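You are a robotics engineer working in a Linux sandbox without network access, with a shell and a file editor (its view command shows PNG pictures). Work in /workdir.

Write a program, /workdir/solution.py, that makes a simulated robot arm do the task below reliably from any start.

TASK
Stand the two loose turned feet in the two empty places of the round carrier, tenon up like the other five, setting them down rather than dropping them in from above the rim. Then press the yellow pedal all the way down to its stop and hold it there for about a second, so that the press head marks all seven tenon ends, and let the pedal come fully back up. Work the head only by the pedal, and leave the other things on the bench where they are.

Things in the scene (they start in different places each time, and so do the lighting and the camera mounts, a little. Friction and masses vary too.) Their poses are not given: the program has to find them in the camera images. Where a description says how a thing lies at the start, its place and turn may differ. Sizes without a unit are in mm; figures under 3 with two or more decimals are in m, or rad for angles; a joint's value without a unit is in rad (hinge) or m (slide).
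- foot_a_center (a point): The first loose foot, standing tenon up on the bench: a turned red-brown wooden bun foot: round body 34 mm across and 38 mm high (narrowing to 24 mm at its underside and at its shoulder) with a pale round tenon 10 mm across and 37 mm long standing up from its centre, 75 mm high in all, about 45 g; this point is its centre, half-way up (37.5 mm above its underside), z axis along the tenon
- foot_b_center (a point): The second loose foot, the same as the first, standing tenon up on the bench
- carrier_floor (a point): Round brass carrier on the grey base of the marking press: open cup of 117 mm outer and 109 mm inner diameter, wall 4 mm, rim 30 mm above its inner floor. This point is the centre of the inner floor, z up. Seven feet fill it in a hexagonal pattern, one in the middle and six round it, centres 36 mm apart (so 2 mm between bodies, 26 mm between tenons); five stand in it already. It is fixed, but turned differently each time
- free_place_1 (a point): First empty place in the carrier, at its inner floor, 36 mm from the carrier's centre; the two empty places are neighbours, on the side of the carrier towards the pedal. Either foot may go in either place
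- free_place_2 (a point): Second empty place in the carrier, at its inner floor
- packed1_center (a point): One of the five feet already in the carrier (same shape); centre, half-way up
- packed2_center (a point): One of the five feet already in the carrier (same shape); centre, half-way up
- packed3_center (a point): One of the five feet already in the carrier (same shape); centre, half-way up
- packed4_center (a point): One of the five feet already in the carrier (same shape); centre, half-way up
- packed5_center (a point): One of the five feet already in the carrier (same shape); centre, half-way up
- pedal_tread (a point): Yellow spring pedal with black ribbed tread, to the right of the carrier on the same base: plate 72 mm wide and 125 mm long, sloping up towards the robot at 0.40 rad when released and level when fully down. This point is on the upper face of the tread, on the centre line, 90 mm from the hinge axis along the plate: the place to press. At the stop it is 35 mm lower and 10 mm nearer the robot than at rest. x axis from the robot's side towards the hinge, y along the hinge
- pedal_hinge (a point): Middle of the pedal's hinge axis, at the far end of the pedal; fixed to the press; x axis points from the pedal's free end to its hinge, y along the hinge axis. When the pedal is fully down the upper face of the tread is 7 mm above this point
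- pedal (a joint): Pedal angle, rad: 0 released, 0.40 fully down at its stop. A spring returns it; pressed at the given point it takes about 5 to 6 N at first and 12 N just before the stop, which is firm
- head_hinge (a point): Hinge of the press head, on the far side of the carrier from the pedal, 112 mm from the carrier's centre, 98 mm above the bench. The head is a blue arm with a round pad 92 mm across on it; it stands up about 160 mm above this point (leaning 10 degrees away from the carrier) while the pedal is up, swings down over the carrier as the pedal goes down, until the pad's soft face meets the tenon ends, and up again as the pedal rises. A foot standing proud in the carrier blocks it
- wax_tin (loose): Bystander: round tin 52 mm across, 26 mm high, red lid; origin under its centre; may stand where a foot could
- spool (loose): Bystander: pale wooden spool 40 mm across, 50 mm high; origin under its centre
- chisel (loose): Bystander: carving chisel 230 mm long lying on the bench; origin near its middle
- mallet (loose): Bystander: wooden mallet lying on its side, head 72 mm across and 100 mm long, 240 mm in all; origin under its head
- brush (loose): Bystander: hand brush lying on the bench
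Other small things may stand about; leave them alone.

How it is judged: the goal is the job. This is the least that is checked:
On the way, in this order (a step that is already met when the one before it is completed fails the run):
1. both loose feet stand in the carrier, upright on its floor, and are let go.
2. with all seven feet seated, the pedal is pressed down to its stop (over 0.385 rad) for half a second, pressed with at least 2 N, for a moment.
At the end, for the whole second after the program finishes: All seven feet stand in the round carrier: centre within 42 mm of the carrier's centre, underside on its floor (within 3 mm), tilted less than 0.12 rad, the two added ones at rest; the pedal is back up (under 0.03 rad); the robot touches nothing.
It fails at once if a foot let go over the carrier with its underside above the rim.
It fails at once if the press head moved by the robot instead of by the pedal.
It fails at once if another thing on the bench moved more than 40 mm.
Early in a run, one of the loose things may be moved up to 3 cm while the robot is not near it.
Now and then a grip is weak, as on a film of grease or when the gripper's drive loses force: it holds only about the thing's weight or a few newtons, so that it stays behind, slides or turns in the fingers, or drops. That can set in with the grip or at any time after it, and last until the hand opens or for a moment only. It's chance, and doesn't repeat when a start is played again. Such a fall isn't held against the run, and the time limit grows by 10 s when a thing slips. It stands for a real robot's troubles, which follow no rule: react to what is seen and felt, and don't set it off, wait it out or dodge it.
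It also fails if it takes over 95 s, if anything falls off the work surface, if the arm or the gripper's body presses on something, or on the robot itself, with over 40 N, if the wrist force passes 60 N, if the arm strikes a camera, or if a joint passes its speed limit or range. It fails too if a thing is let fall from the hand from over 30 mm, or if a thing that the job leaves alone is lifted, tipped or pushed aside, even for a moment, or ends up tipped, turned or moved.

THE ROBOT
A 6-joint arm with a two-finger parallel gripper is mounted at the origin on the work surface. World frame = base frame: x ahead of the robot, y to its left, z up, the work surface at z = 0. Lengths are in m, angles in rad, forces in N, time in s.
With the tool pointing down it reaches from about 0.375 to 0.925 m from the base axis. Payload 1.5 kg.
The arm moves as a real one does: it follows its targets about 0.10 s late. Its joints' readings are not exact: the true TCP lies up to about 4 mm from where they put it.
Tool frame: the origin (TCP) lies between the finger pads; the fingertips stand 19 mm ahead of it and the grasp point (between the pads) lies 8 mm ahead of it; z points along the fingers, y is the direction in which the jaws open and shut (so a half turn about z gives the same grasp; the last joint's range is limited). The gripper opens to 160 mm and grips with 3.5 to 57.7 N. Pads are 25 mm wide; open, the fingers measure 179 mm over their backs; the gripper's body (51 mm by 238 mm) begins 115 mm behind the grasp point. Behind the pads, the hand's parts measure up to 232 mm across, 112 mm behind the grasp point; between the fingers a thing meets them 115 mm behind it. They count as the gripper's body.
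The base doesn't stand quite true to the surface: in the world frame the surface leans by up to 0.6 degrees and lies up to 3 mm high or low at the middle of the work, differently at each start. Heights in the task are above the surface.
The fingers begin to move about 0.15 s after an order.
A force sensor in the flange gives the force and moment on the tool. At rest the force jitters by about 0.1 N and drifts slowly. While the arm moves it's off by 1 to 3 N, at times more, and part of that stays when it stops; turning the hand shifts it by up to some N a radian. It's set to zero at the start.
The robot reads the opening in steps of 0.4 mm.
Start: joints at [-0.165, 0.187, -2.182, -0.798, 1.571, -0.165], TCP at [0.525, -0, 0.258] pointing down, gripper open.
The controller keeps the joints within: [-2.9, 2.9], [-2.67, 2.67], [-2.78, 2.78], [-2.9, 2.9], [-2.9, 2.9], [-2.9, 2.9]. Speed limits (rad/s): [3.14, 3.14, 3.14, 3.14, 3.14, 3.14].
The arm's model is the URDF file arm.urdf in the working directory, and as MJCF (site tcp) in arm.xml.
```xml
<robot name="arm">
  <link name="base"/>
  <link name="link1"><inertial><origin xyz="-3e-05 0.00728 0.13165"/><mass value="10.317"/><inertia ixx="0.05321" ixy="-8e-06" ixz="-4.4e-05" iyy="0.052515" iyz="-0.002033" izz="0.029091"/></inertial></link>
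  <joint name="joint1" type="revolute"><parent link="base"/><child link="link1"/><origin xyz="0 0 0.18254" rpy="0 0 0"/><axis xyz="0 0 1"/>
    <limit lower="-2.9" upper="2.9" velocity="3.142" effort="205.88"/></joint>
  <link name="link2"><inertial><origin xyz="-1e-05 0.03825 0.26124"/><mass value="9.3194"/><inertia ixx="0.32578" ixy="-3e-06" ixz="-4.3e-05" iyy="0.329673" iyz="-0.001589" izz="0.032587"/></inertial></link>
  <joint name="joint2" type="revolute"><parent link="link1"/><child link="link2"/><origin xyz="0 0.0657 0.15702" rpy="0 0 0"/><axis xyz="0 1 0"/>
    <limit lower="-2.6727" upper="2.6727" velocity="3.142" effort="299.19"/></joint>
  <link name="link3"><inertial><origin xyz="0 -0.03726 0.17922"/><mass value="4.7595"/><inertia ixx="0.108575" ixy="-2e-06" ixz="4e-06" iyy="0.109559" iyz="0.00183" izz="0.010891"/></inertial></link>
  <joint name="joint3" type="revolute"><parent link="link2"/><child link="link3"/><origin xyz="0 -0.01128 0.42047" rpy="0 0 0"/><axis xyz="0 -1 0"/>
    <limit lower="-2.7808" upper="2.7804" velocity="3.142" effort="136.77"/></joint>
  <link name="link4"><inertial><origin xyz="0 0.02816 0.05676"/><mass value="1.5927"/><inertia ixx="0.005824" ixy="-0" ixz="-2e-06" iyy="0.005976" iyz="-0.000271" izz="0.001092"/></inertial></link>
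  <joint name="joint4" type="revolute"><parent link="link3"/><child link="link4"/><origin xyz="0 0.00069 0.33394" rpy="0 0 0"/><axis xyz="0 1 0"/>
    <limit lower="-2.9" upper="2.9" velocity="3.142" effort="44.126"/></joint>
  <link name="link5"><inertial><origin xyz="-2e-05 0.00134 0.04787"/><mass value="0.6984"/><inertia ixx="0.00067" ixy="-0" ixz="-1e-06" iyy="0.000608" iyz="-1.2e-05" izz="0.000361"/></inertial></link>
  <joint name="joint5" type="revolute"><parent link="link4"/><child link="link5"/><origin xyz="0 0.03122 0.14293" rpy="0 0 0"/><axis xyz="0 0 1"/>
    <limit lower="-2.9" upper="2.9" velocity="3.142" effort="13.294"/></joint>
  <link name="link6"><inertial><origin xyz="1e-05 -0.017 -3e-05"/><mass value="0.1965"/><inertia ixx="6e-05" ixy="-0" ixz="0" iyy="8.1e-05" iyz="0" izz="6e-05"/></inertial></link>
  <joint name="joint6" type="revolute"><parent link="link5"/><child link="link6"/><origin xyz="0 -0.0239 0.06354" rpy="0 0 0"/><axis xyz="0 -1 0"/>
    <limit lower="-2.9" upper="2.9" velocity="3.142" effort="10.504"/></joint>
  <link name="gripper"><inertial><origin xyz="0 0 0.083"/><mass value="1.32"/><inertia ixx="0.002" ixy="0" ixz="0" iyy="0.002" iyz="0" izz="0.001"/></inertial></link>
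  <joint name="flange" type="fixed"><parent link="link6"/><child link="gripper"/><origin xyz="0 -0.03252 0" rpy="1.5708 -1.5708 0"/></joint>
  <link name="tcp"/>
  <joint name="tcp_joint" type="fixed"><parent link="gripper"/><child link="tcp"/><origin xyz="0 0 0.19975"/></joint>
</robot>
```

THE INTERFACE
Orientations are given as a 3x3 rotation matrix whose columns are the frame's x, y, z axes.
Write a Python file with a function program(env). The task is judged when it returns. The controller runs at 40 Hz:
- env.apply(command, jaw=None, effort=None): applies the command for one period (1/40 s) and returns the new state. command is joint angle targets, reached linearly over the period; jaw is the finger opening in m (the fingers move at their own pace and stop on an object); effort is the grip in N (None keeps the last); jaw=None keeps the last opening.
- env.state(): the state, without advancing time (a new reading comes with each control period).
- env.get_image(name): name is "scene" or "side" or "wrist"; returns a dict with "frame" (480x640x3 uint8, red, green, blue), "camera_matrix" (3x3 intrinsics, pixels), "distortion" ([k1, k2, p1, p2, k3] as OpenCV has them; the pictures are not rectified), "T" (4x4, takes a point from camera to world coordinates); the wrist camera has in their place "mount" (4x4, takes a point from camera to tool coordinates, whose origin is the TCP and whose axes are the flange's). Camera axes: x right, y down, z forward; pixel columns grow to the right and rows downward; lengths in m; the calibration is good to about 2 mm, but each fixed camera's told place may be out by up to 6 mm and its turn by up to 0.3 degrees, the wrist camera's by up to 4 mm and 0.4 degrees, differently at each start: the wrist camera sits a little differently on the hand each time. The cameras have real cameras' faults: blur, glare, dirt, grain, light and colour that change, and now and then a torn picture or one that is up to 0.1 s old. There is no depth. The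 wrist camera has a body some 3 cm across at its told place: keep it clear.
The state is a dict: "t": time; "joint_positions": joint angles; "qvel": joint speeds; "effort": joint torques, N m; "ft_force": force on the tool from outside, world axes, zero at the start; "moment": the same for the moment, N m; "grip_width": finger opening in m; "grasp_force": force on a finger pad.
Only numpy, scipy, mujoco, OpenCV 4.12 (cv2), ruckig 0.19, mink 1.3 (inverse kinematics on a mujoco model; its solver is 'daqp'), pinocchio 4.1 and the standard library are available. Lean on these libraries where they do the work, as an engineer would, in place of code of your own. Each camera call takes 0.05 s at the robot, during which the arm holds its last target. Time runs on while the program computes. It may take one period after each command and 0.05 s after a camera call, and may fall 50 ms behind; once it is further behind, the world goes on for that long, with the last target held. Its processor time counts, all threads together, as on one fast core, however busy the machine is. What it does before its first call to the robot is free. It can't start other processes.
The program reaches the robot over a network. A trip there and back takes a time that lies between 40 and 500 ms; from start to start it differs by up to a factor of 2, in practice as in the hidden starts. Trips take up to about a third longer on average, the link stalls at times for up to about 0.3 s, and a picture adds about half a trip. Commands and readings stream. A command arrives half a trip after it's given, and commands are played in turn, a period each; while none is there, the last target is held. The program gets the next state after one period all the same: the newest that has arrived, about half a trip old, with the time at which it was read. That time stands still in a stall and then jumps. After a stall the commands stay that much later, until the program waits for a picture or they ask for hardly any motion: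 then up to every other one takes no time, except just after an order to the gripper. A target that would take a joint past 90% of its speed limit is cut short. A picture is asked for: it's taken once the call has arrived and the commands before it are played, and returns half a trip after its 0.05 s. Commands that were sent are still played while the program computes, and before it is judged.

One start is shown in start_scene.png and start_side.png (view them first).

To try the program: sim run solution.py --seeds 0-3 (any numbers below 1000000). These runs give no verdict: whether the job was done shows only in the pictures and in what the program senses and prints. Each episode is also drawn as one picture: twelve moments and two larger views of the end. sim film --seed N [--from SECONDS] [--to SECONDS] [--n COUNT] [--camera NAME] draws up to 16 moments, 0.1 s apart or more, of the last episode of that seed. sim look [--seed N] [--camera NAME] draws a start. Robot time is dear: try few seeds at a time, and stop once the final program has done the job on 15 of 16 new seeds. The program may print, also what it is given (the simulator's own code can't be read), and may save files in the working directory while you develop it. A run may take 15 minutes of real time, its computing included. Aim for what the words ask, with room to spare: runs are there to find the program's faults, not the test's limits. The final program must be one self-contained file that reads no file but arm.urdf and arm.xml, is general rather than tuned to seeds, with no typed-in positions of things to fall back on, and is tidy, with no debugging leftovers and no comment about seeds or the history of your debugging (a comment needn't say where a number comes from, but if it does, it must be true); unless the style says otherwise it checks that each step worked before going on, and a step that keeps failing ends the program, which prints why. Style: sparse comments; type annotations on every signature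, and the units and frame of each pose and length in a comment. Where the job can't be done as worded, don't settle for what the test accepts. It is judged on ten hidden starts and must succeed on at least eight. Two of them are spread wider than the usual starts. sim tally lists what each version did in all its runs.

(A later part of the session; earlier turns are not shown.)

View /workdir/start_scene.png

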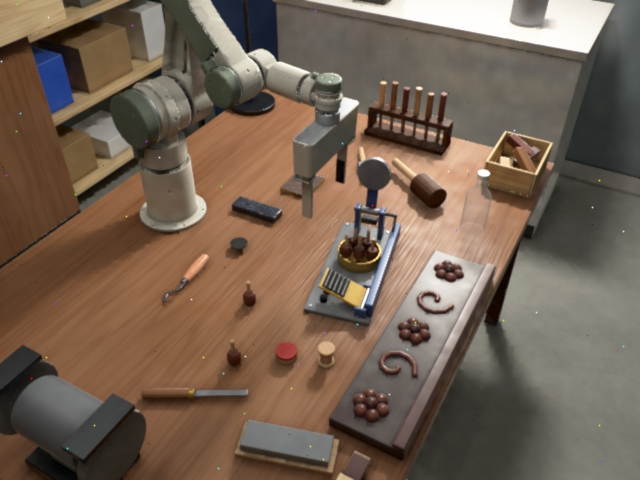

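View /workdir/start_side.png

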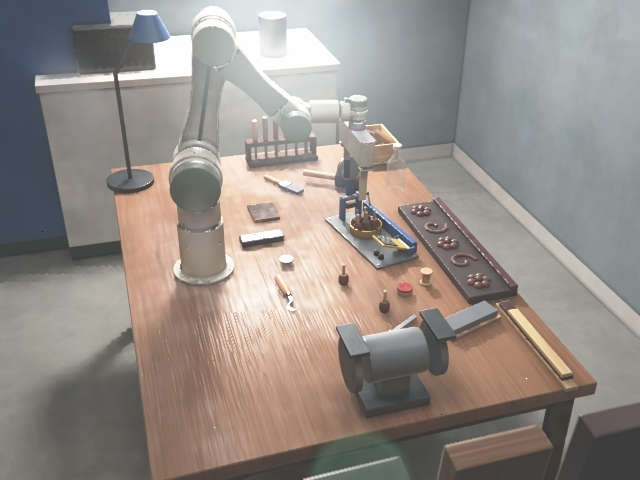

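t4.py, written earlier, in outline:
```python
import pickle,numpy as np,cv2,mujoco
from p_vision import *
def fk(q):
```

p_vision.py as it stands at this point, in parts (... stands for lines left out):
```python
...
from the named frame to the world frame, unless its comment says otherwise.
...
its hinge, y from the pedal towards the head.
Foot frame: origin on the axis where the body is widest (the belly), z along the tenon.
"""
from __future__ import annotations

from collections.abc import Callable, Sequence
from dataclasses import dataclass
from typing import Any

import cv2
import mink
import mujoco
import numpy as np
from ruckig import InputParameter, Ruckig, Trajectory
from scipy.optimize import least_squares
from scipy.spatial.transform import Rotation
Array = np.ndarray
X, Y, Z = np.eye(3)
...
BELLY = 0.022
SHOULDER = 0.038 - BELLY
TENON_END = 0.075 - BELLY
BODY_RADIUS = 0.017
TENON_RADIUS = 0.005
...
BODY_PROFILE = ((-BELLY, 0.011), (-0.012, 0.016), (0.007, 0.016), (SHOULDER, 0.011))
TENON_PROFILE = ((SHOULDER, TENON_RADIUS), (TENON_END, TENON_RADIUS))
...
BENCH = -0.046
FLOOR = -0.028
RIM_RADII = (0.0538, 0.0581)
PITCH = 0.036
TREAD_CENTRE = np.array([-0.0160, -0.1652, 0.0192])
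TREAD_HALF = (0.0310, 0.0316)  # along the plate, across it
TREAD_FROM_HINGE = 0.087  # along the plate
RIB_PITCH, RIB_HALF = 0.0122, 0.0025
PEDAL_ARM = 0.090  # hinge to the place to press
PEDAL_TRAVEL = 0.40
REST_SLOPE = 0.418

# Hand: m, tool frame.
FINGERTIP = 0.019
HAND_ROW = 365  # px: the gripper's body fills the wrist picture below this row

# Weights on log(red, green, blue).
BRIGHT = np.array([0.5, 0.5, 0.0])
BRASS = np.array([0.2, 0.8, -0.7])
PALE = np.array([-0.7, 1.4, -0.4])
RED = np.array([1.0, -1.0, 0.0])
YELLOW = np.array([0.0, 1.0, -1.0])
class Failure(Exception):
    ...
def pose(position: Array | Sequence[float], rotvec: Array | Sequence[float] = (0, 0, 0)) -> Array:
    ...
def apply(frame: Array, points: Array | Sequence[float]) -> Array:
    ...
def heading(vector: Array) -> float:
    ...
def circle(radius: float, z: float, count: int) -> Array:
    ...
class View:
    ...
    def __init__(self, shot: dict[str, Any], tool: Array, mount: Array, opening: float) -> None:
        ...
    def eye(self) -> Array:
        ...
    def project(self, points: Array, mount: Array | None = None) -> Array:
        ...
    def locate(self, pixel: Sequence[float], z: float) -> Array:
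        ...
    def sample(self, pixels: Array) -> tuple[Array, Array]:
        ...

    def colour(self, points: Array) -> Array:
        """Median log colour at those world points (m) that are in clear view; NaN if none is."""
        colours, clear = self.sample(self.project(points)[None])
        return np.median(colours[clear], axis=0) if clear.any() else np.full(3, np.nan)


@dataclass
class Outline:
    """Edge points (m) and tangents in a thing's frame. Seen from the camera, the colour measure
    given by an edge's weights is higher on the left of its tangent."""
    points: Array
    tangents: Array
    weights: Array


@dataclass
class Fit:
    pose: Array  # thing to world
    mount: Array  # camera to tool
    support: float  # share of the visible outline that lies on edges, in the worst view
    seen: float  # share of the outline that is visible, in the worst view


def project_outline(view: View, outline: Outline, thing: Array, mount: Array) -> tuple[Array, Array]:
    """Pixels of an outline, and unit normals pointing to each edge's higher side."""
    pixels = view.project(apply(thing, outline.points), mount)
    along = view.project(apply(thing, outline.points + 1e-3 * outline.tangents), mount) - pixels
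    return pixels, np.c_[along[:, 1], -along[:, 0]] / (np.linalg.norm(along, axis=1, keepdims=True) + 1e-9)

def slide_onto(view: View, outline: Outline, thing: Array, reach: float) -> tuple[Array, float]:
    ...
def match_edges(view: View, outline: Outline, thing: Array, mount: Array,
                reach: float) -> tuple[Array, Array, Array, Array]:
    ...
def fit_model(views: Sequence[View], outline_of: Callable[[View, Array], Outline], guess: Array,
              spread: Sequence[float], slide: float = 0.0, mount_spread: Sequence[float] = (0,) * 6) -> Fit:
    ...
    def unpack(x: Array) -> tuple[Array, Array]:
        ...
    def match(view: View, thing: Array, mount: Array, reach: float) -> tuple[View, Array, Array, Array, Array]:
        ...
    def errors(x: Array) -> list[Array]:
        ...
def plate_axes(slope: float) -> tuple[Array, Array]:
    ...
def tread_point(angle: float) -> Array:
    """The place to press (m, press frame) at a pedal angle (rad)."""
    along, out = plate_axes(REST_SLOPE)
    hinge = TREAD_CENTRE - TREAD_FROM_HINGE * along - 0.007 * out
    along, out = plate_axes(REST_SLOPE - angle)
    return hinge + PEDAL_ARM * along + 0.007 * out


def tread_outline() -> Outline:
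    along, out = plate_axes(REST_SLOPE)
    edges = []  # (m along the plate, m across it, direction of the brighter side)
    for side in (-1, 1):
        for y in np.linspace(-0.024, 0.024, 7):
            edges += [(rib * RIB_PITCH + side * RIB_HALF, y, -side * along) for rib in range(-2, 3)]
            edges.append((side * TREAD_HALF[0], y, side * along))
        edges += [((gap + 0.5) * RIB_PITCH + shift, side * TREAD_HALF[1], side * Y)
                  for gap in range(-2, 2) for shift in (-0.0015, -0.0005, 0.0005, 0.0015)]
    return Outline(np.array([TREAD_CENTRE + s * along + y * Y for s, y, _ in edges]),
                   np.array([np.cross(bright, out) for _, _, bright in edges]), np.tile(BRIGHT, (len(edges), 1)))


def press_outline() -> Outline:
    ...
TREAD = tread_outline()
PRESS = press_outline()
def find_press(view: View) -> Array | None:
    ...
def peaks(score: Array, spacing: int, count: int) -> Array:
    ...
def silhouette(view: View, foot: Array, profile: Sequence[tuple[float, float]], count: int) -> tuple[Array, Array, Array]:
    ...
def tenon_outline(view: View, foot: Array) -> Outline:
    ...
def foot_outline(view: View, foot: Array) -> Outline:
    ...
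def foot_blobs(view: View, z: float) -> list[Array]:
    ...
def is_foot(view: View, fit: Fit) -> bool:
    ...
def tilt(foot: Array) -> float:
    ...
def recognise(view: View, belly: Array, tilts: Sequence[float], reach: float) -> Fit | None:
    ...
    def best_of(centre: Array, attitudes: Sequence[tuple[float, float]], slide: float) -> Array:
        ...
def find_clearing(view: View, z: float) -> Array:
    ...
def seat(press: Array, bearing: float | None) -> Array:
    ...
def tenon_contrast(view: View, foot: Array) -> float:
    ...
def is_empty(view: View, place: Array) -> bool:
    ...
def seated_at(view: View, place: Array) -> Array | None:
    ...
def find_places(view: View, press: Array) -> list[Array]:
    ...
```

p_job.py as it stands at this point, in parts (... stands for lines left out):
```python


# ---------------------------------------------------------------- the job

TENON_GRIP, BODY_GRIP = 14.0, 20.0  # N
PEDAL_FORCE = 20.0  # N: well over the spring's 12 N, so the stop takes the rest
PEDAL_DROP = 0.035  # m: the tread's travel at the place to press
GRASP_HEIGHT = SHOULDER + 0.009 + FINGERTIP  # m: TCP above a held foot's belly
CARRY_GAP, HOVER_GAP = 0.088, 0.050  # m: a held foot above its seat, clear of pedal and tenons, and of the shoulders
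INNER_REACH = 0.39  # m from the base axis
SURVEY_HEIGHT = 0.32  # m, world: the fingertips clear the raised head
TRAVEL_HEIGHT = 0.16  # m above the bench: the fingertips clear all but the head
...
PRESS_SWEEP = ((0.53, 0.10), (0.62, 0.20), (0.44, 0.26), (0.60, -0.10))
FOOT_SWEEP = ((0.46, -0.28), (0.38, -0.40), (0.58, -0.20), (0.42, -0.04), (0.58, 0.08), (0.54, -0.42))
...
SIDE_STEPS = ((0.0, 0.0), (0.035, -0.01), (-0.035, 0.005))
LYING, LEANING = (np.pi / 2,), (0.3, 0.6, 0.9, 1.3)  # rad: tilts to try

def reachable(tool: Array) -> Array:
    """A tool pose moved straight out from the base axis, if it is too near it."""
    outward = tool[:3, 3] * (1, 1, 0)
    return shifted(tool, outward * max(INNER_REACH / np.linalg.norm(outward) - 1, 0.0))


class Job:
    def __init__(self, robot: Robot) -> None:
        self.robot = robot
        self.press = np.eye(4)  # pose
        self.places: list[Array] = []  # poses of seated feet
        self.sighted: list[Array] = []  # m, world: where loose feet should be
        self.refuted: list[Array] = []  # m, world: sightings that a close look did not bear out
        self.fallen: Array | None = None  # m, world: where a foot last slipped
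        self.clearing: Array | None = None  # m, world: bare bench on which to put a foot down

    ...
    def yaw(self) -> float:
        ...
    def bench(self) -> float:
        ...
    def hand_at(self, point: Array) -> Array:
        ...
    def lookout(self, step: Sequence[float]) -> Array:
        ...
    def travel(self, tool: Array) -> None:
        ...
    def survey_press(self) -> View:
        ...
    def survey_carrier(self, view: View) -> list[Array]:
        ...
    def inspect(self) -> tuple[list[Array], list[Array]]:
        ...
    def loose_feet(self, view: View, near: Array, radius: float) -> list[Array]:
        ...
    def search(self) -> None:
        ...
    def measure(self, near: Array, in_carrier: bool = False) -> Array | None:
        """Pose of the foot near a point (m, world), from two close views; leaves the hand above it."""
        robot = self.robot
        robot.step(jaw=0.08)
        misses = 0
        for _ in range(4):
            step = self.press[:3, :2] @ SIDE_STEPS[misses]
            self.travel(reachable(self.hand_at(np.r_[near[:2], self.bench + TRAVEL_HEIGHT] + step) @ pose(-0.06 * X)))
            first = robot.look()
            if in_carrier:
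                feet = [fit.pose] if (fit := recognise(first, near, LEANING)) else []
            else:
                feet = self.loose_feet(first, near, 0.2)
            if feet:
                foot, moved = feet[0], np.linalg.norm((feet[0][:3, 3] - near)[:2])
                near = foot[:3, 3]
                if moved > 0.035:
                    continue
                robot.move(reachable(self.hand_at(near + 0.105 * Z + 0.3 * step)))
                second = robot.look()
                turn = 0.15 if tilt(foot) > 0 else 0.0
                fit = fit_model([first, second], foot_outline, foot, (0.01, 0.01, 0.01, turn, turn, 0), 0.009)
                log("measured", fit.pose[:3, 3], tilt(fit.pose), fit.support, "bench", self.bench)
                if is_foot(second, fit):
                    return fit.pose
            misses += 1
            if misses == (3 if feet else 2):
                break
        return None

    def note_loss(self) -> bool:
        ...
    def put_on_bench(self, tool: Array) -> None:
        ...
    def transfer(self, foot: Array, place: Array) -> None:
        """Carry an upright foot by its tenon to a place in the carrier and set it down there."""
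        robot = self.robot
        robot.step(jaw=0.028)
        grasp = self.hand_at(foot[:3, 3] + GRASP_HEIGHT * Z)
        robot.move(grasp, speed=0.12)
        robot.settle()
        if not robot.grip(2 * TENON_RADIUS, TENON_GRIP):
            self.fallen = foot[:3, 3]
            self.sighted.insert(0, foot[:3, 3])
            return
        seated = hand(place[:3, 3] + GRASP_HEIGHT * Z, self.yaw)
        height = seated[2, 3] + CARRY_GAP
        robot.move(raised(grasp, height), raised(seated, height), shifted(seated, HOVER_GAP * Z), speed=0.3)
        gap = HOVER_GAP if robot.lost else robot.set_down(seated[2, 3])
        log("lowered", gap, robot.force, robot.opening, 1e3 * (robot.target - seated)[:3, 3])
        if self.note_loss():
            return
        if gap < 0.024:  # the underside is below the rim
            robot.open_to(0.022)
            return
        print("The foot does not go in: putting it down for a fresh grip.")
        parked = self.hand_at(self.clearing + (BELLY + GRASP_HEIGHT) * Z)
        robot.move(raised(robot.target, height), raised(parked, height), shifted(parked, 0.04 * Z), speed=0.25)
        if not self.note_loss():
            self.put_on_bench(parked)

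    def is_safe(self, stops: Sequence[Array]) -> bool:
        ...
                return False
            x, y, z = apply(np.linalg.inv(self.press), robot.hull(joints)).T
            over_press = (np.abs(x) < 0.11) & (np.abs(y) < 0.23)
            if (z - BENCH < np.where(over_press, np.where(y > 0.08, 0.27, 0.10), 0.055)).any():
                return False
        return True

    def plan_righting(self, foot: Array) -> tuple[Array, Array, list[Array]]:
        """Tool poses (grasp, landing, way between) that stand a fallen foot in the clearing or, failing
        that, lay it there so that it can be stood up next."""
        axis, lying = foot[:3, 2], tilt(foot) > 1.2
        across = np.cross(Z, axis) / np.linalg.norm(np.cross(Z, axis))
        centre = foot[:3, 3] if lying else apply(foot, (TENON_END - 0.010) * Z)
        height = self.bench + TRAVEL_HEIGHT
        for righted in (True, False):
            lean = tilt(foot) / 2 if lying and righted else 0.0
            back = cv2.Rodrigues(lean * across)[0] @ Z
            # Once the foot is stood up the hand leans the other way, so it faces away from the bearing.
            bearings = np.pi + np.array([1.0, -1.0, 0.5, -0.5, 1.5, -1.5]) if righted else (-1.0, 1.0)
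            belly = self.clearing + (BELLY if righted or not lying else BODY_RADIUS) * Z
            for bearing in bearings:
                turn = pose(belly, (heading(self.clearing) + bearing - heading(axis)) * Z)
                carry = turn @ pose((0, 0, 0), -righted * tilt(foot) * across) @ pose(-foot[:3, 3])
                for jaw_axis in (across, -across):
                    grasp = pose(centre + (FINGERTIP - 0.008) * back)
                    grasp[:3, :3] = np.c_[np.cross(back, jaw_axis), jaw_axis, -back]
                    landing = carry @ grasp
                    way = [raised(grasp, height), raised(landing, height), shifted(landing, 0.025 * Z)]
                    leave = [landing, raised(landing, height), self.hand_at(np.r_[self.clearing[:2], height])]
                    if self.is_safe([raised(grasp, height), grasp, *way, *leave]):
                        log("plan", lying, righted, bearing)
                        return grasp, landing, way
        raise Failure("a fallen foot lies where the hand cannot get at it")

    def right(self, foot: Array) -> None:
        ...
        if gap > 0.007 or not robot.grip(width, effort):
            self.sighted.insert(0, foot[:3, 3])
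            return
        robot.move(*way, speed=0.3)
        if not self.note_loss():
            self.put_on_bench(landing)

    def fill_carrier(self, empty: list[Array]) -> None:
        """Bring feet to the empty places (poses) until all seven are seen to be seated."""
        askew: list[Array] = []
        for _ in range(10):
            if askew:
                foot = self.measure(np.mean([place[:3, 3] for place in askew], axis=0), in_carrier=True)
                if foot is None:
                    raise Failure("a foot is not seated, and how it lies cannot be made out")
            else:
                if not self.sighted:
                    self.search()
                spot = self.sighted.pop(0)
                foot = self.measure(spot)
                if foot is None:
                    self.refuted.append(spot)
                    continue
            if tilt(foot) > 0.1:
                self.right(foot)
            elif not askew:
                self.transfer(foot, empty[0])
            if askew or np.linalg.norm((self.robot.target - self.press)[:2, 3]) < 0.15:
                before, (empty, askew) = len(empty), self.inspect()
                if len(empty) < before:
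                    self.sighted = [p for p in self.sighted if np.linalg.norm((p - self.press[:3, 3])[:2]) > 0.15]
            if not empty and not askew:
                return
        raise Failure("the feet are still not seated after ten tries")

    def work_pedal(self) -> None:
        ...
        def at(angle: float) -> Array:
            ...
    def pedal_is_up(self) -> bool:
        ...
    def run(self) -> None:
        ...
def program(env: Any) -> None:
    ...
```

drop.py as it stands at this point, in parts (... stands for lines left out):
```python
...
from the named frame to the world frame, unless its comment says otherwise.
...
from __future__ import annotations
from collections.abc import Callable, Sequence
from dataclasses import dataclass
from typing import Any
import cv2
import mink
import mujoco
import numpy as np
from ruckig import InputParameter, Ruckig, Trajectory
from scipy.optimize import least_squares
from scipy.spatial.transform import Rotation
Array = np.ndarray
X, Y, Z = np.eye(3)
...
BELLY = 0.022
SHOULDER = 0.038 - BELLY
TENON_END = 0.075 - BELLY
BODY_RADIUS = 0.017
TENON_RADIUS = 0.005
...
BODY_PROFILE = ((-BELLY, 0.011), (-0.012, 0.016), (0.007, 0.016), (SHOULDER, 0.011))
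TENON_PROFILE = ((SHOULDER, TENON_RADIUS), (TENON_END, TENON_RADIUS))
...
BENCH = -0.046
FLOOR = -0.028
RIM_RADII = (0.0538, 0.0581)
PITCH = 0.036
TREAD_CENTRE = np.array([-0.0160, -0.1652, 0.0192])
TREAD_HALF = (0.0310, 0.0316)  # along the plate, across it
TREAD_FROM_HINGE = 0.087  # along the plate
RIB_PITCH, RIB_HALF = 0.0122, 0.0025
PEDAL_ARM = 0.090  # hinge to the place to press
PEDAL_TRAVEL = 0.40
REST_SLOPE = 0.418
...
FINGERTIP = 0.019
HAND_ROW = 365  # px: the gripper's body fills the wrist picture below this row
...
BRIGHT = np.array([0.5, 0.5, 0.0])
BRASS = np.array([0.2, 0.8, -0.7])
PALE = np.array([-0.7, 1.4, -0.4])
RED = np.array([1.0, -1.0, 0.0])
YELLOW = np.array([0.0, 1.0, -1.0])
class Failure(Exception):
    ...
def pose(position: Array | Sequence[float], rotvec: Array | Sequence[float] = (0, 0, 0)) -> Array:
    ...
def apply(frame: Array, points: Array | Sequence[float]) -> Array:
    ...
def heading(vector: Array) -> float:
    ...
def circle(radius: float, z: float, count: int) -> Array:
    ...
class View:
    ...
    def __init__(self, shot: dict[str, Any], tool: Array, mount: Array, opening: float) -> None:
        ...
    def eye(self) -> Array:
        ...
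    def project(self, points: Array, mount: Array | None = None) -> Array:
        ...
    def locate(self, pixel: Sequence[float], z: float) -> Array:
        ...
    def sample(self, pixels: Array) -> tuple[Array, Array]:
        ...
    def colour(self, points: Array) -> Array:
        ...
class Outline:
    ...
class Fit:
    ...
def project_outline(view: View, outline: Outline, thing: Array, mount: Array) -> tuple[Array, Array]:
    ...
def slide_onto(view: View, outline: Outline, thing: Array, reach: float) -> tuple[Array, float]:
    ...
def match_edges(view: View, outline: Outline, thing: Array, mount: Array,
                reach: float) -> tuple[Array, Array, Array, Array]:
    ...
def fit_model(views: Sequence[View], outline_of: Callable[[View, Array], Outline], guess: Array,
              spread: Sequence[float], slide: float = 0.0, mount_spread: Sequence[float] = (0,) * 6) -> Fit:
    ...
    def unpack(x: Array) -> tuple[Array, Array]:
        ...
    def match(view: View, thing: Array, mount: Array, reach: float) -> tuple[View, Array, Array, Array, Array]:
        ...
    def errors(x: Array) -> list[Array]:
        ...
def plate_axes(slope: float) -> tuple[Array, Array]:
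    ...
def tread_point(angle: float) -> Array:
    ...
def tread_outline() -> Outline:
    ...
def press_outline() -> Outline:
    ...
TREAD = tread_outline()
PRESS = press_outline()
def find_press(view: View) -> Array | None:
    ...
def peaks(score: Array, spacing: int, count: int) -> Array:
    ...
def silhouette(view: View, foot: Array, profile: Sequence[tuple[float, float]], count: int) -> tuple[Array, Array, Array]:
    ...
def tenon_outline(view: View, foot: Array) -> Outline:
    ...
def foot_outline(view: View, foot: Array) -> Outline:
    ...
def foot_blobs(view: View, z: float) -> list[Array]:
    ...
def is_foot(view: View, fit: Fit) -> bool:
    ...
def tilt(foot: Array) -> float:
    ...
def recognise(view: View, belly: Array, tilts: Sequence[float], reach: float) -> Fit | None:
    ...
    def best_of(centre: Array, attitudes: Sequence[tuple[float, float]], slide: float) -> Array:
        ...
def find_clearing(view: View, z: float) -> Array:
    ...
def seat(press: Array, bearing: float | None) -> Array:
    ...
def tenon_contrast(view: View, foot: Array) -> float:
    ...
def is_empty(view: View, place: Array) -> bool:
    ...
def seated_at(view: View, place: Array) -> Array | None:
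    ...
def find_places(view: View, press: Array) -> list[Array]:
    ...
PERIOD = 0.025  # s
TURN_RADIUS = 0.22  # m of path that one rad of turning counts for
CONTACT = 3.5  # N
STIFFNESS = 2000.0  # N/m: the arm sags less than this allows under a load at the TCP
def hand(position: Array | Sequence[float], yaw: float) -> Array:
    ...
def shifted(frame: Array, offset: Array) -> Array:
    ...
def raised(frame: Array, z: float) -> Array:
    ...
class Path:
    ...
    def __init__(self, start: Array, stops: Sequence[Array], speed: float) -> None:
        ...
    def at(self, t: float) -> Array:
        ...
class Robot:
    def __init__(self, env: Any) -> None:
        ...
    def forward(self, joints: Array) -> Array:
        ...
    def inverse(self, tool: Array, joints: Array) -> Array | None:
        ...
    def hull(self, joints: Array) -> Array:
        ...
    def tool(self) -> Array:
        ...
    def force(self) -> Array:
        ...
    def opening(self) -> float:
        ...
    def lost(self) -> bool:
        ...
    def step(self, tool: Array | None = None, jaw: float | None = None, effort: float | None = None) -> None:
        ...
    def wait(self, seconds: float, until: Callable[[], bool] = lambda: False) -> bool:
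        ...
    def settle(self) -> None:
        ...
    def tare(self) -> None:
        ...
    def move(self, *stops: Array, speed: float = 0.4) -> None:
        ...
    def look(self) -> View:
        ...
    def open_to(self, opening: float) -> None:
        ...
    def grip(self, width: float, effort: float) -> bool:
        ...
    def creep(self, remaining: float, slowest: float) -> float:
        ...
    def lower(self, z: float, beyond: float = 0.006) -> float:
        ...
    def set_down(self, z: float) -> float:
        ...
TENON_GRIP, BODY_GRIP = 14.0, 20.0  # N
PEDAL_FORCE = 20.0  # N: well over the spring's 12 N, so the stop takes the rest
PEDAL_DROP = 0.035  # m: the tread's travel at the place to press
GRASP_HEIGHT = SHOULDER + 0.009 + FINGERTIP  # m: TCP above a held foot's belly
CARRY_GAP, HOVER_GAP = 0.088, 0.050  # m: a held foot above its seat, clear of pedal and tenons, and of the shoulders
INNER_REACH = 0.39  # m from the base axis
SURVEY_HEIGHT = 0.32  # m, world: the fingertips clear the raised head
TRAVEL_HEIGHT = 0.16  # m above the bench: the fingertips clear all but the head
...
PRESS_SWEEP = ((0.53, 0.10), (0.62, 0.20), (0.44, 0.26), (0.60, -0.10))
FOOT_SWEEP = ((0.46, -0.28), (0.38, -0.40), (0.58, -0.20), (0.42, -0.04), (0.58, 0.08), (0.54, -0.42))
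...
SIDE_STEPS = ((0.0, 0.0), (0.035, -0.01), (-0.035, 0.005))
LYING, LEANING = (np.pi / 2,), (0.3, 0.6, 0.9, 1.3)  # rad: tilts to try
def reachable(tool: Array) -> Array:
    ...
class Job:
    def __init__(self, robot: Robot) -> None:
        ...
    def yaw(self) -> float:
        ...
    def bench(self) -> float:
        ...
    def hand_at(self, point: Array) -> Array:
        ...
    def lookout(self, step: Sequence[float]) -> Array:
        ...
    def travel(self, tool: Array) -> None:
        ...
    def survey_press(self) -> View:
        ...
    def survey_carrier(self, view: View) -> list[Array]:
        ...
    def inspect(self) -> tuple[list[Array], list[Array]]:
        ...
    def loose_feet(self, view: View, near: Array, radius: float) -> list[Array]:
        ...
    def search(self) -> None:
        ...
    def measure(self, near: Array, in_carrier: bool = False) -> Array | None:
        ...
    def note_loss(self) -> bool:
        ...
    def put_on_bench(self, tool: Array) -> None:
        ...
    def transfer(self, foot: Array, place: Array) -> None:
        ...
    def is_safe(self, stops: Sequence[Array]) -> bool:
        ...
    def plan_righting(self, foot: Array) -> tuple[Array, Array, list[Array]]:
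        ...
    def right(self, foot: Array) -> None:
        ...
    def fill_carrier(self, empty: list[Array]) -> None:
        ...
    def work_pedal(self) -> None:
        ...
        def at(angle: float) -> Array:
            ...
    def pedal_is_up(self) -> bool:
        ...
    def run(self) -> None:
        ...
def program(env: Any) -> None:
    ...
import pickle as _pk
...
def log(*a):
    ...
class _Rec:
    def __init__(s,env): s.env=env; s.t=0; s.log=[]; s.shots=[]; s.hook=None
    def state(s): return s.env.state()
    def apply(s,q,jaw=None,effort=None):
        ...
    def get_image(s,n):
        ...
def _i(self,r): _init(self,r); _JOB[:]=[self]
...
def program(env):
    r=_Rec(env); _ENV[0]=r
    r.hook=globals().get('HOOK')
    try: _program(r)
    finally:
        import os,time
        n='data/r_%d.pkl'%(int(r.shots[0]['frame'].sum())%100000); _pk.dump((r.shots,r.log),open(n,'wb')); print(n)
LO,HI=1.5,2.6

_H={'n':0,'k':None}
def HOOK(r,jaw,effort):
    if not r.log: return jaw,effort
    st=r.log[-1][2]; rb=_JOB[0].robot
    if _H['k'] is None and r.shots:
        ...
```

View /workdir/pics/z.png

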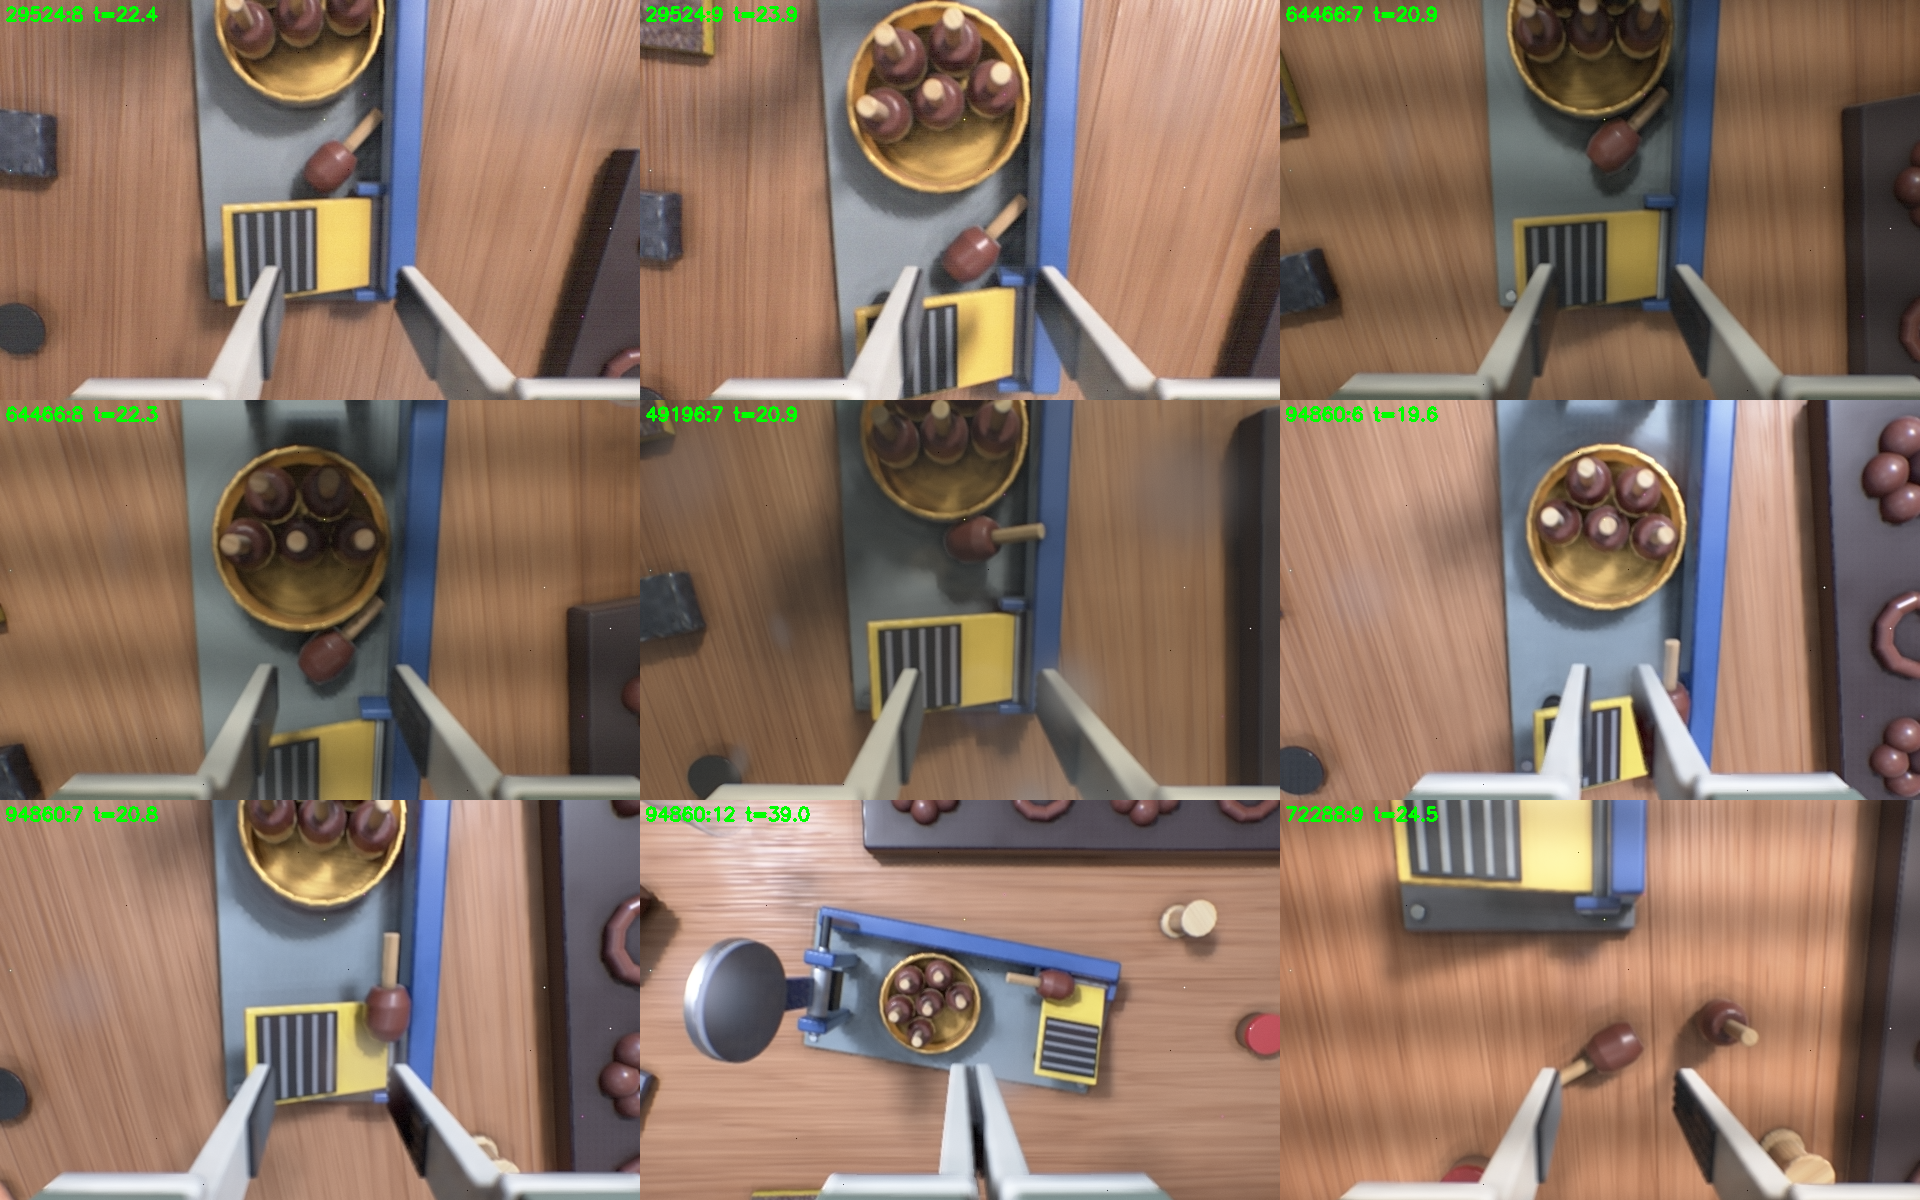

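```bash
cd /workdir; cat > t16.py <<'E'
from t4 import *
vs,sh,log=load(49196); P=sh[-1]['press']; T=[]
def box(x0,x1,y0,y1,z): return [[(x0,y0,z),(x1,y0,z)],[(x1,y0,z),(x1,y1,z)],[(x1,y1,z),(x0,y1,z)],[(x0,y1,z),(x0,y0,z)]]
L=box(.072,.092,-.21,.125,.004)+box(-.072,.092,-.218,.14,-.032)+box(.05,.072,-.127,-.119,-.008)
for i in (0,1,2):
    v=vs[i]; im=cv2.resize((np.exp(v.image)-20)[...,::-1].astype(np.uint8),None,fx=2,fy=2)
    for a,b in L: cv2.line(im,*[tuple((v.project(apply(P,p))*2+.5).round().astype(int)) for p in(a,b)],(0,255,0),1)
    T.append(im[:800,(200 if i==0 else 380):(900 if i==0 else 980)])
cv2.imwrite('pics/z.png',np.hstack(T))
E
python3 t16.py
```

View /workdir/pics/z.png

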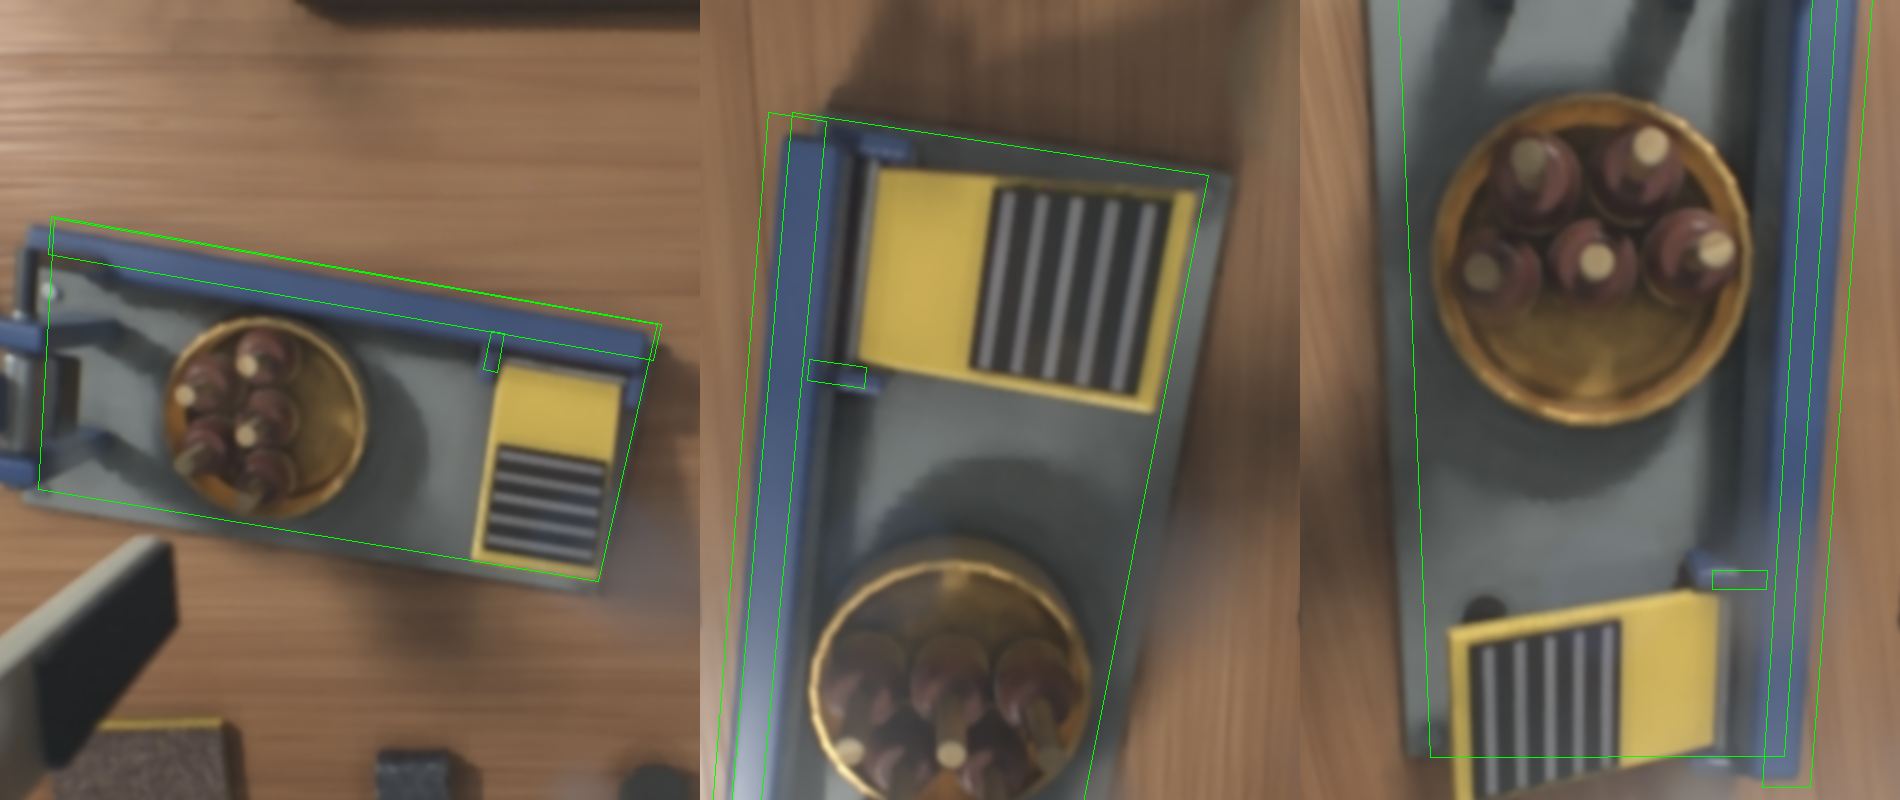

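```bash
cd /workdir; python3 - <<'E'
s=open('p_vision.py').read()
s=s.replace('''REST_SLOPE = 0.418
''','''REST_SLOPE = 0.418
# (x from, x to, y from, y to, top): base, pedal bearings, side rail, raised head.
PRESS_BLOCKS = ((-0.083, 0.088, -0.218, 0.145, -0.033), (0.044, 0.068, -0.212, -0.118, -0.008),
                (0.067, 0.087, -0.205, 0.140, 0.004), (-0.060, 0.090, 0.085, 0.200, 0.215))
PEDAL_PLAN = (-0.053, 0.060, -0.202, -0.129)
''')
s=s.replace('''def tread_outline()''','''def ground(press: Array, points: Array) -> Array:
    """Height (m, world) of the bench or the press, without its feet, under world points (m)."""
    x, y, _ = apply(np.linalg.inv(press), points).T
    pedal = TREAD_CENTRE[2] + (TREAD_CENTRE[0] - x) * np.tan(REST_SLOPE)
    tops = [np.where((x0 < x) & (x < x1) & (y0 < y) & (y < y1), top, BENCH)
            for x0, x1, y0, y1, top in (*PRESS_BLOCKS, (*PEDAL_PLAN, pedal))]
    rim = np.where(np.abs(np.hypot(x, y) - np.mean(RIM_RADII)) < 0.003, 0.0, BENCH)
    return press[2, 3] + np.max([*tops, rim], axis=0)


def tread_outline()''')
open('p_vision.py','w').write(s)

s=open('p_job.py').read()
s=s.replace('''        self.clearing: Array''','''        self.blocked: list[Array] = []  # tool poses of grasps that the fingers could not get down to
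        self.clearing: Array''')
s=s.replace('''            if not taken and not in_carrier and distance(blob, near) < radius:
''','''            if not taken and not in_carrier and distance(blob, near) < radius:
                support = min(np.median(ground(self.press, blob + circle(0.01, 0.0, 8))), self.press[2, 3])
                blob = view.locate(view.project(blob), support + BELLY)
''')
s=s.replace('''                robot.move(reachable(self.hand_at(near + 0.105''','''                robot.step(jaw=0.11 if tilt(foot) > 0 else 0.06)
                robot.move(reachable(self.hand_at(near + 0.105''')
a=s.index("    def plan_righting"); b=s.index("    def fill_carrier")
s=s[:a]+'''    def fingers_fit(self, grasp: Array, opening: float) -> bool:
        """Whether fingers at an opening (m) can come down to a tool pose without meeting the press."""
        fingers = apply(grasp, [(x, side * (opening / 2 + y), z) for x in np.linspace(-0.0125, 0.0125, 5)
                                for side in (-1, 1) for y in (0.0, 0.005, 0.0105)
                                for z in np.arange(FINGERTIP, -0.06, -0.008)])
        over_feet = [(np.linalg.norm((fingers - foot[:3, 3])[:, :2], axis=1) < radius) & (fingers[:, 2] < foot[2, 3] + top)
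                     for foot in self.packed for radius, top in ((BODY_RADIUS, SHOULDER), (0.007, TENON_END))]
        tried = any(np.abs(grasp - other).max() < 0.1 and distance(grasp[:3, 3], other[:3, 3]) < 0.005
                    for other in self.blocked)
        return not (tried or np.any(over_feet) or (fingers[:, 2] < ground(self.press, fingers) - 0.005).any())

    def plan_righting(self, foot: Array) -> Righting:
        """How to stand a fallen foot (pose) in the clearing or, failing that, lay it there to be stood up next."""
        foot = raised(foot, self.bench + BODY_RADIUS)
        axis, lying = foot[:3, 2], tilt(foot) > 1.2
        across = np.cross(Z, axis) / np.linalg.norm(np.cross(Z, axis))
        height = self.bench + TRAVEL_HEIGHT
        holds = [(0.0, 2 * BODY_RADIUS)] * lying + [(along, 2 * TENON_RADIUS) for along in (0.043, 0.035, 0.051)]
        for upright, spare, (along, width), side in product((True, False), (0.014, 0.006), holds, (1, -1)):
            # Gripped along the bisector of tenon and vertical, the hand ends up leaning as far the other way.
            back = cv2.Rodrigues((tilt(foot) / 2 if lying and upright else 0.0) * across)[0] @ Z
            grasp = pose(apply(foot, along * Z) + (FINGERTIP - 0.008) * back)
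            grasp[:3, :3] = np.c_[np.cross(back, side * across), side * across, -back]
            if not self.fingers_fit(grasp, width + spare):
                continue
            belly = self.clearing + (BODY_RADIUS if lying and not upright else BELLY) * Z
            for bearing in np.pi + np.array([1.0, -1.0, 0.5, -0.5, 1.5, -1.5]) if upright else (-1.0, 1.0):
                turn = pose(belly, (heading(self.clearing) + bearing - heading(axis)) * Z)
                landing = turn @ pose((0, 0, 0), -upright * tilt(foot) * across) @ pose(-foot[:3, 3]) @ grasp
                stops = [stop for tool in (grasp, landing) for stop in (raised(tool, height), tool, raised(tool, height))]
                if self.is_safe([*stops, self.hand_at(np.r_[self.clearing[:2], height])]):
                    log("plan", lying, upright, spare, along, bearing)
                    return Righting(grasp, landing, width, width + spare)
        raise Failure("a fallen foot lies where the hand cannot get at it")

    def right(self, foot: Array) -> None:
        """Pick up a foot (pose) that lies or leans and put it in the clearing, upright if the arm can."""
        robot, plan, height = self.robot, self.plan_righting(foot), self.bench + TRAVEL_HEIGHT
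        robot.step(jaw=plan.opening)
        robot.move(raised(plan.grasp, height), shifted(plan.grasp, 0.04 * Z), speed=0.3)
        gap = robot.lower(plan.grasp[2, 3], beyond=0.0)
        robot.wait(0.3)
        log("righting gap", gap, robot.force)
        if gap > 0.0005 or robot.force[2] > 2.0:
            robot.move(shifted(robot.target, 0.0015 * Z), speed=0.05)
            robot.settle()
        if gap > 0.006:
            self.blocked.append(plan.grasp)
        if gap > 0.006 or not robot.grip(plan.width, FIRM_GRIP):
            self.sighted.insert(0, foot[:3, 3])
            return
        robot.move(raised(plan.grasp, height), raised(plan.landing, height), shifted(plan.landing, 0.025 * Z), speed=0.3)
        if not self.note_loss():
            self.put_on_bench(plan.landing)

'''+s[b:]
s=s.replace("BODY_GRIP","FIRM_GRIP").replace("TENON_GRIP","GRIP")
s=s.replace('''class Job:''','''@dataclass
class Righting:
    grasp: Array  # tool pose
    landing: Array  # tool pose
    width: float  # m: of the part gripped
    opening: float  # m: of the fingers on the way down


class Job:''')
open('p_job.py','w').write(s)
s=open('p_vision.py').read()
s=s.replace("from typing import Any","from itertools import product\nfrom typing import Any")
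open('p_vision.py','w').write(s)
E
(cat p_vision.py p_robot.py p_job.py p_dev.py; echo "LO,HI=1.5,2.6"; cat p_hook.py) > drop.py; sim run drop.py --seeds 14,15,19,20 | grep -v 'drawn' | cut -c1-150
```

```text
seed 14: ran (57.63 s, 1.91 s of it while the program computed)
  peaks (forces smoothed over 0.04 s; joint_speed as a share of its limit): {'wrist_N': 32.83, 'joint_speed': 0.61}
  printed:
      6.83 press [0.4924 0.243  0.0486] 0.1431 0.7593 mount [ 1.3995 -2.238   0.3168]
      9.73   foot [ 0.5001 -0.1178  0.0246] 0.0 0.6
     12.09   foot [ 0.5    -0.1182  0.0246] 0.0 0.8864
     13.45 measured [ 0.4997 -0.1182  0.0268] 0.0 0.6375 bench 0.0026
    FORCED DROP 17.0833 [0.5077 0.0422 0.1744]
     17.88 lowered 0.05 [-0.2724  1.3878  0.6165] 0.0004 [ 0.     -0.     68.2337]
    The foot slipped out of the fingers.
     17.88 lost [0.5173 0.1992 0.1741]
     19.50 E[-2.7  1.9] 0.33 0.21 | E[0. 0.] 0.00 0.02
     20.55   foot [0.5368 0.1552 0.0376] 1.6347 0.7778
     21.93   foot [0.5369 0.1553 0.0376] 1.1881 0.9024
     23.38 measured [0.5371 0.1548 0.0354] 1.0911 0.8415 bench 0.0026
     23.38 plan False True 0.014 0.051 4.1416
     27.23 righting gap 0.0089 [-0.4098 -0.1419  2.4783]
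     29.53 E[-0.8  3.8] 0.44 0.25 | E[-0.9 -4.4] 0.02 0.06
     30.82   foot [0.537  0.1552 0.0376] 1.2332 0.9024
     32.30 measured [0.5372 0.1546 0.0356] 1.091 0.8293 bench 0.0026
     32.30 plan False True 0.014 0.051 2.1416
     37.61 righting gap 0.0087 [-1.2196 -0.7801  2.5414]
     40.86 E[-1.3  3. ] 0.31 0.24 | E[0. 0.] 0.00 0.00
     42.14   foot [0.5369 0.155  0.0376] 1.8195 0.7927
     43.58 measured [0.5371 0.155  0.0366] 1.7558 0.5122 bench 0.0026
     43.58 plan True False 0.014 0.0 -1.0
     47.73 righting gap 0.0077 [-1.0088 -0.4993 -1.3613]
     50.01 E[-2.   2.3] 0.44 0.23 | E[-0. -0.] 0.00 0.01
     51.29   foot [0.537  0.1551 0.0376] 1.8054 0.7805
     52.75 measured [0.5369 0.1554 0.0394] 1.733 0.4634 bench 0.0026
     54.28   foot [0.5372 0.1549 0.0376] 1.1599 0.9146
     55.90 measured [0.537  0.1546 0.0343] 1.1345 0.8537 bench 0.0026
    Stopped: a fallen foot lies where the hand cannot get at it.
    data/r_29524.pkl
seed 15: ran (74.2 s, 2.21 s of it while the program computed)
  peaks (forces smoothed over 0.04 s; joint_speed as a share of its limit): {'wrist_N': 25.76, 'joint_speed': 0.58}
  printed:
      6.83 press [0.5922 0.118  0.0506] -0.1787 0.7751 mount [-1.855   1.1759 -0.4203]
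      9.48   foot [ 0.3838 -0.483   0.0266] 0.0 0.9875
      9.48   foot [ 0.4799 -0.3256  0.0266] 0.0 0.9205
     11.66   foot [ 0.4795 -0.3254  0.0266] 0.0 0.8864
     12.86 measured [ 0.4796 -0.3254  0.0254] 0.0 0.7125 bench 0.0046
    FORCED DROP 16.4083 [ 0.5366 -0.1237  0.1755]
     17.16 lowered 0.05 [-3.3003  1.0044  0.5531] 0.0004 [-1.5719 -5.3533 87.8112]
    The foot slipped out of the fingers.
     17.16 lost [0.5774 0.0149 0.1757]
     18.43 E[ 2.4 -2.7] 0.23 0.12 | E[-4.5  3.3] 0.29 0.13
     19.66   foot [ 0.6168 -0.0132  0.0646] 1.3301 0.7317
     20.96   foot [ 0.6169 -0.0138  0.0646] 1.3146 0.6867
     22.54 measured [ 0.617  -0.0143  0.0625] 1.3942 0.7073 bench 0.0046
     22.54 plan True True 0.014 0.035 2.1416
     27.15 righting gap 0.0027 [-2.1684  0.2816  5.7301]
    The grip feels weak: gripping again.
     34.77 bench gap -0.0024
     37.38   foot [ 0.4853 -0.2055  0.0266] 0.0 0.9091
     38.88 measured [ 0.4856 -0.2055  0.0258] 0.0 0.7 bench 0.0046
     46.21 lowered 0.0017 [-0.2985 -0.0222  5.0844] 0.0095 [ 0.     -0.      1.7241]
     47.93 [-0.5  0.2] 0.83 0.90 | E[-3.1  0.8] 0.12 0.12
     50.64   foot [ 0.3818 -0.4856  0.0266] 0.0 0.8977
     51.95 measured [ 0.3816 -0.4858  0.0232] 0.0 0.5875 bench 0.0046
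     60.42 lowered 0.0006 [-1.4647  0.4635  5.6148] 0.0095 [ 0.     -0.      0.5903]
     62.22 [-0.6  0.3] 0.79 0.93 | [-0.3  0.4] 0.85 0.84
     62.63 [-1.1 -0.9] 0.75 0.82 | [-1.  -1.6] 0.75 0.86 | [-0.9 -0.4] 0.81 0.84 | [-0.8 -0.5] 0.81 0.83 | [-0.2 -0.4] 0.77 0.98 | [-0.7  0. ] 0.81 0.
     68.59 pedal 0.4239 [-7.3454  0.0269 17.0762] 0.0355
     69.48 held 1.0 [-10.6921   0.7557  23.6323] 0.0356
     72.07 up 1.0 0.6293 [ 0.249  -0.2769  0.1743]
     72.49 [-1.  -0.9] 0.88 0.83 | [-1.1 -1.5] 0.75 0.85 | [-1.  -0.6] 0.88 0.85 | [-0.7 -0.5] 0.77 0.86 | [-0.2 -0.4] 0.77 0.92 | [-0.7 -0. ] 0.79 0.
    Done: seven feet seated and marked, pedal up.
    data/r_94860.pkl
seed 19: ran (59.63 s, 6.01 s of it while the program computed)
  peaks (forces smoothed over 0.04 s; joint_speed as a share of its limit): {'wrist_N': 7.67, 'joint_speed': 0.61}
  printed:
      7.06 press [0.5699 0.2737 0.051 ] -0.1764 0.7083 mount [1.2204 0.5963 0.2768]
      9.78   foot [ 0.4427 -0.2085  0.027 ] 0.0 0.8875
      9.78   foot [ 0.4558 -0.3246  0.027 ] 0.0 0.9259
     11.89   foot [ 0.4551 -0.3249  0.027 ] 0.0 0.9545
     13.26 measured [ 0.4552 -0.3248  0.0255] 0.0 0.75 bench 0.005
    FORCED DROP 17.4333 [0.5359 0.0404 0.1763]
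     18.18 lowered 0.05 [-0.4973  1.0465 -1.585 ] 0.0004 [-0.363  -1.5962 86.3942]
    The foot slipped out of the fingers.
     18.18 lost [0.5686 0.1859 0.1755]
     19.53 E[2.4 2.3] 0.21 0.03 | E[ 0.1 -0.8] 0.08 0.11
     24.19   foot [ 0.4425 -0.2087  0.027 ] 0.0 0.9773
     25.80 measured [ 0.4424 -0.2087  0.0251] 0.0 0.8 bench 0.005
     33.67 lowered 0.0015 [-0.0447  0.4693  4.5542] 0.0095 [0.     0.     1.4993]
     35.42 [-0.3 -0.2] 0.85 0.72 | E[-0.2 -0.5] 0.15 0.13
     39.38   foot [0.5996 0.1939 0.04  ] 0.0 0.5185
     42.17   foot [0.6036 0.202  0.04  ] 0.0 0.4886
     43.63 measured [0.604  0.2022 0.0354] 0.0 0.3038 bench 0.005
     49.07   foot [0.6    0.1943 0.04  ] 0.0 0.4938
    Stopped: no loose foot was found.
    data/r_64466.pkl
seed 20: ran (54.53 s, 4.97 s of it while the program computed)
  peaks (forces smoothed over 0.04 s; joint_speed as a share of its limit): {'wrist_N': 19.33, 'joint_speed': 0.58}
  printed:
      6.67 press [0.5677 0.0694 0.0499] 0.0086 0.6449 mount [-1.3095 -1.6571 -0.2973]
      9.07   foot [ 0.4798 -0.4611  0.0259] 0.0 0.8625
      9.07   foot [ 0.4741 -0.3531  0.0259] 0.0 0.9375
     11.32   foot [ 0.474  -0.3522  0.0259] 0.0 0.9205
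     11.32   foot [ 0.4793 -0.4608  0.0259] 0.0 0.85
     12.57 measured [ 0.4739 -0.352   0.0316] 0.0 0.7595 bench 0.0039
    FORCED DROP 16.0 [ 0.528  -0.171   0.1747]
     16.77 lowered 0.05 [-4.7276 -6.0293  0.0015] 0.0004 [-1.6254 -5.252  87.8023]
    The foot slipped out of the fingers.
     16.77 lost [ 0.5739 -0.021   0.1753]
     18.15 E[-1.1  4.1] 0.12 0.03 | E[-1.6 -0.7] 0.23 -0.02
     22.91   foot [ 0.4799 -0.4601  0.0259] 0.0 0.8523
     24.54 measured [ 0.4794 -0.4598  0.0326] 0.0 0.675 bench 0.0039
     32.63 lowered 0.0031 [-2.972   0.3909  6.3458] 0.0095 [ 0.     -0.      3.0552]
     34.61 [-0.5  0.3] 0.88 0.57 | E[ 1.  -0.7] 0.27 0.01
     36.81   foot [ 0.6015 -0.0021  0.0389] 1.4427 0.7561
     42.81   foot [ 0.6014 -0.0022  0.0389] 1.5257 0.7439
     46.79   foot [ 0.6034 -0.0006  0.0389] 1.7343 0.6049
     48.46   foot [ 0.603  -0.0007  0.0389] 1.7199 0.8025
    Stopped: no loose foot was found.
    data/r_43052.pkl
4 run
```

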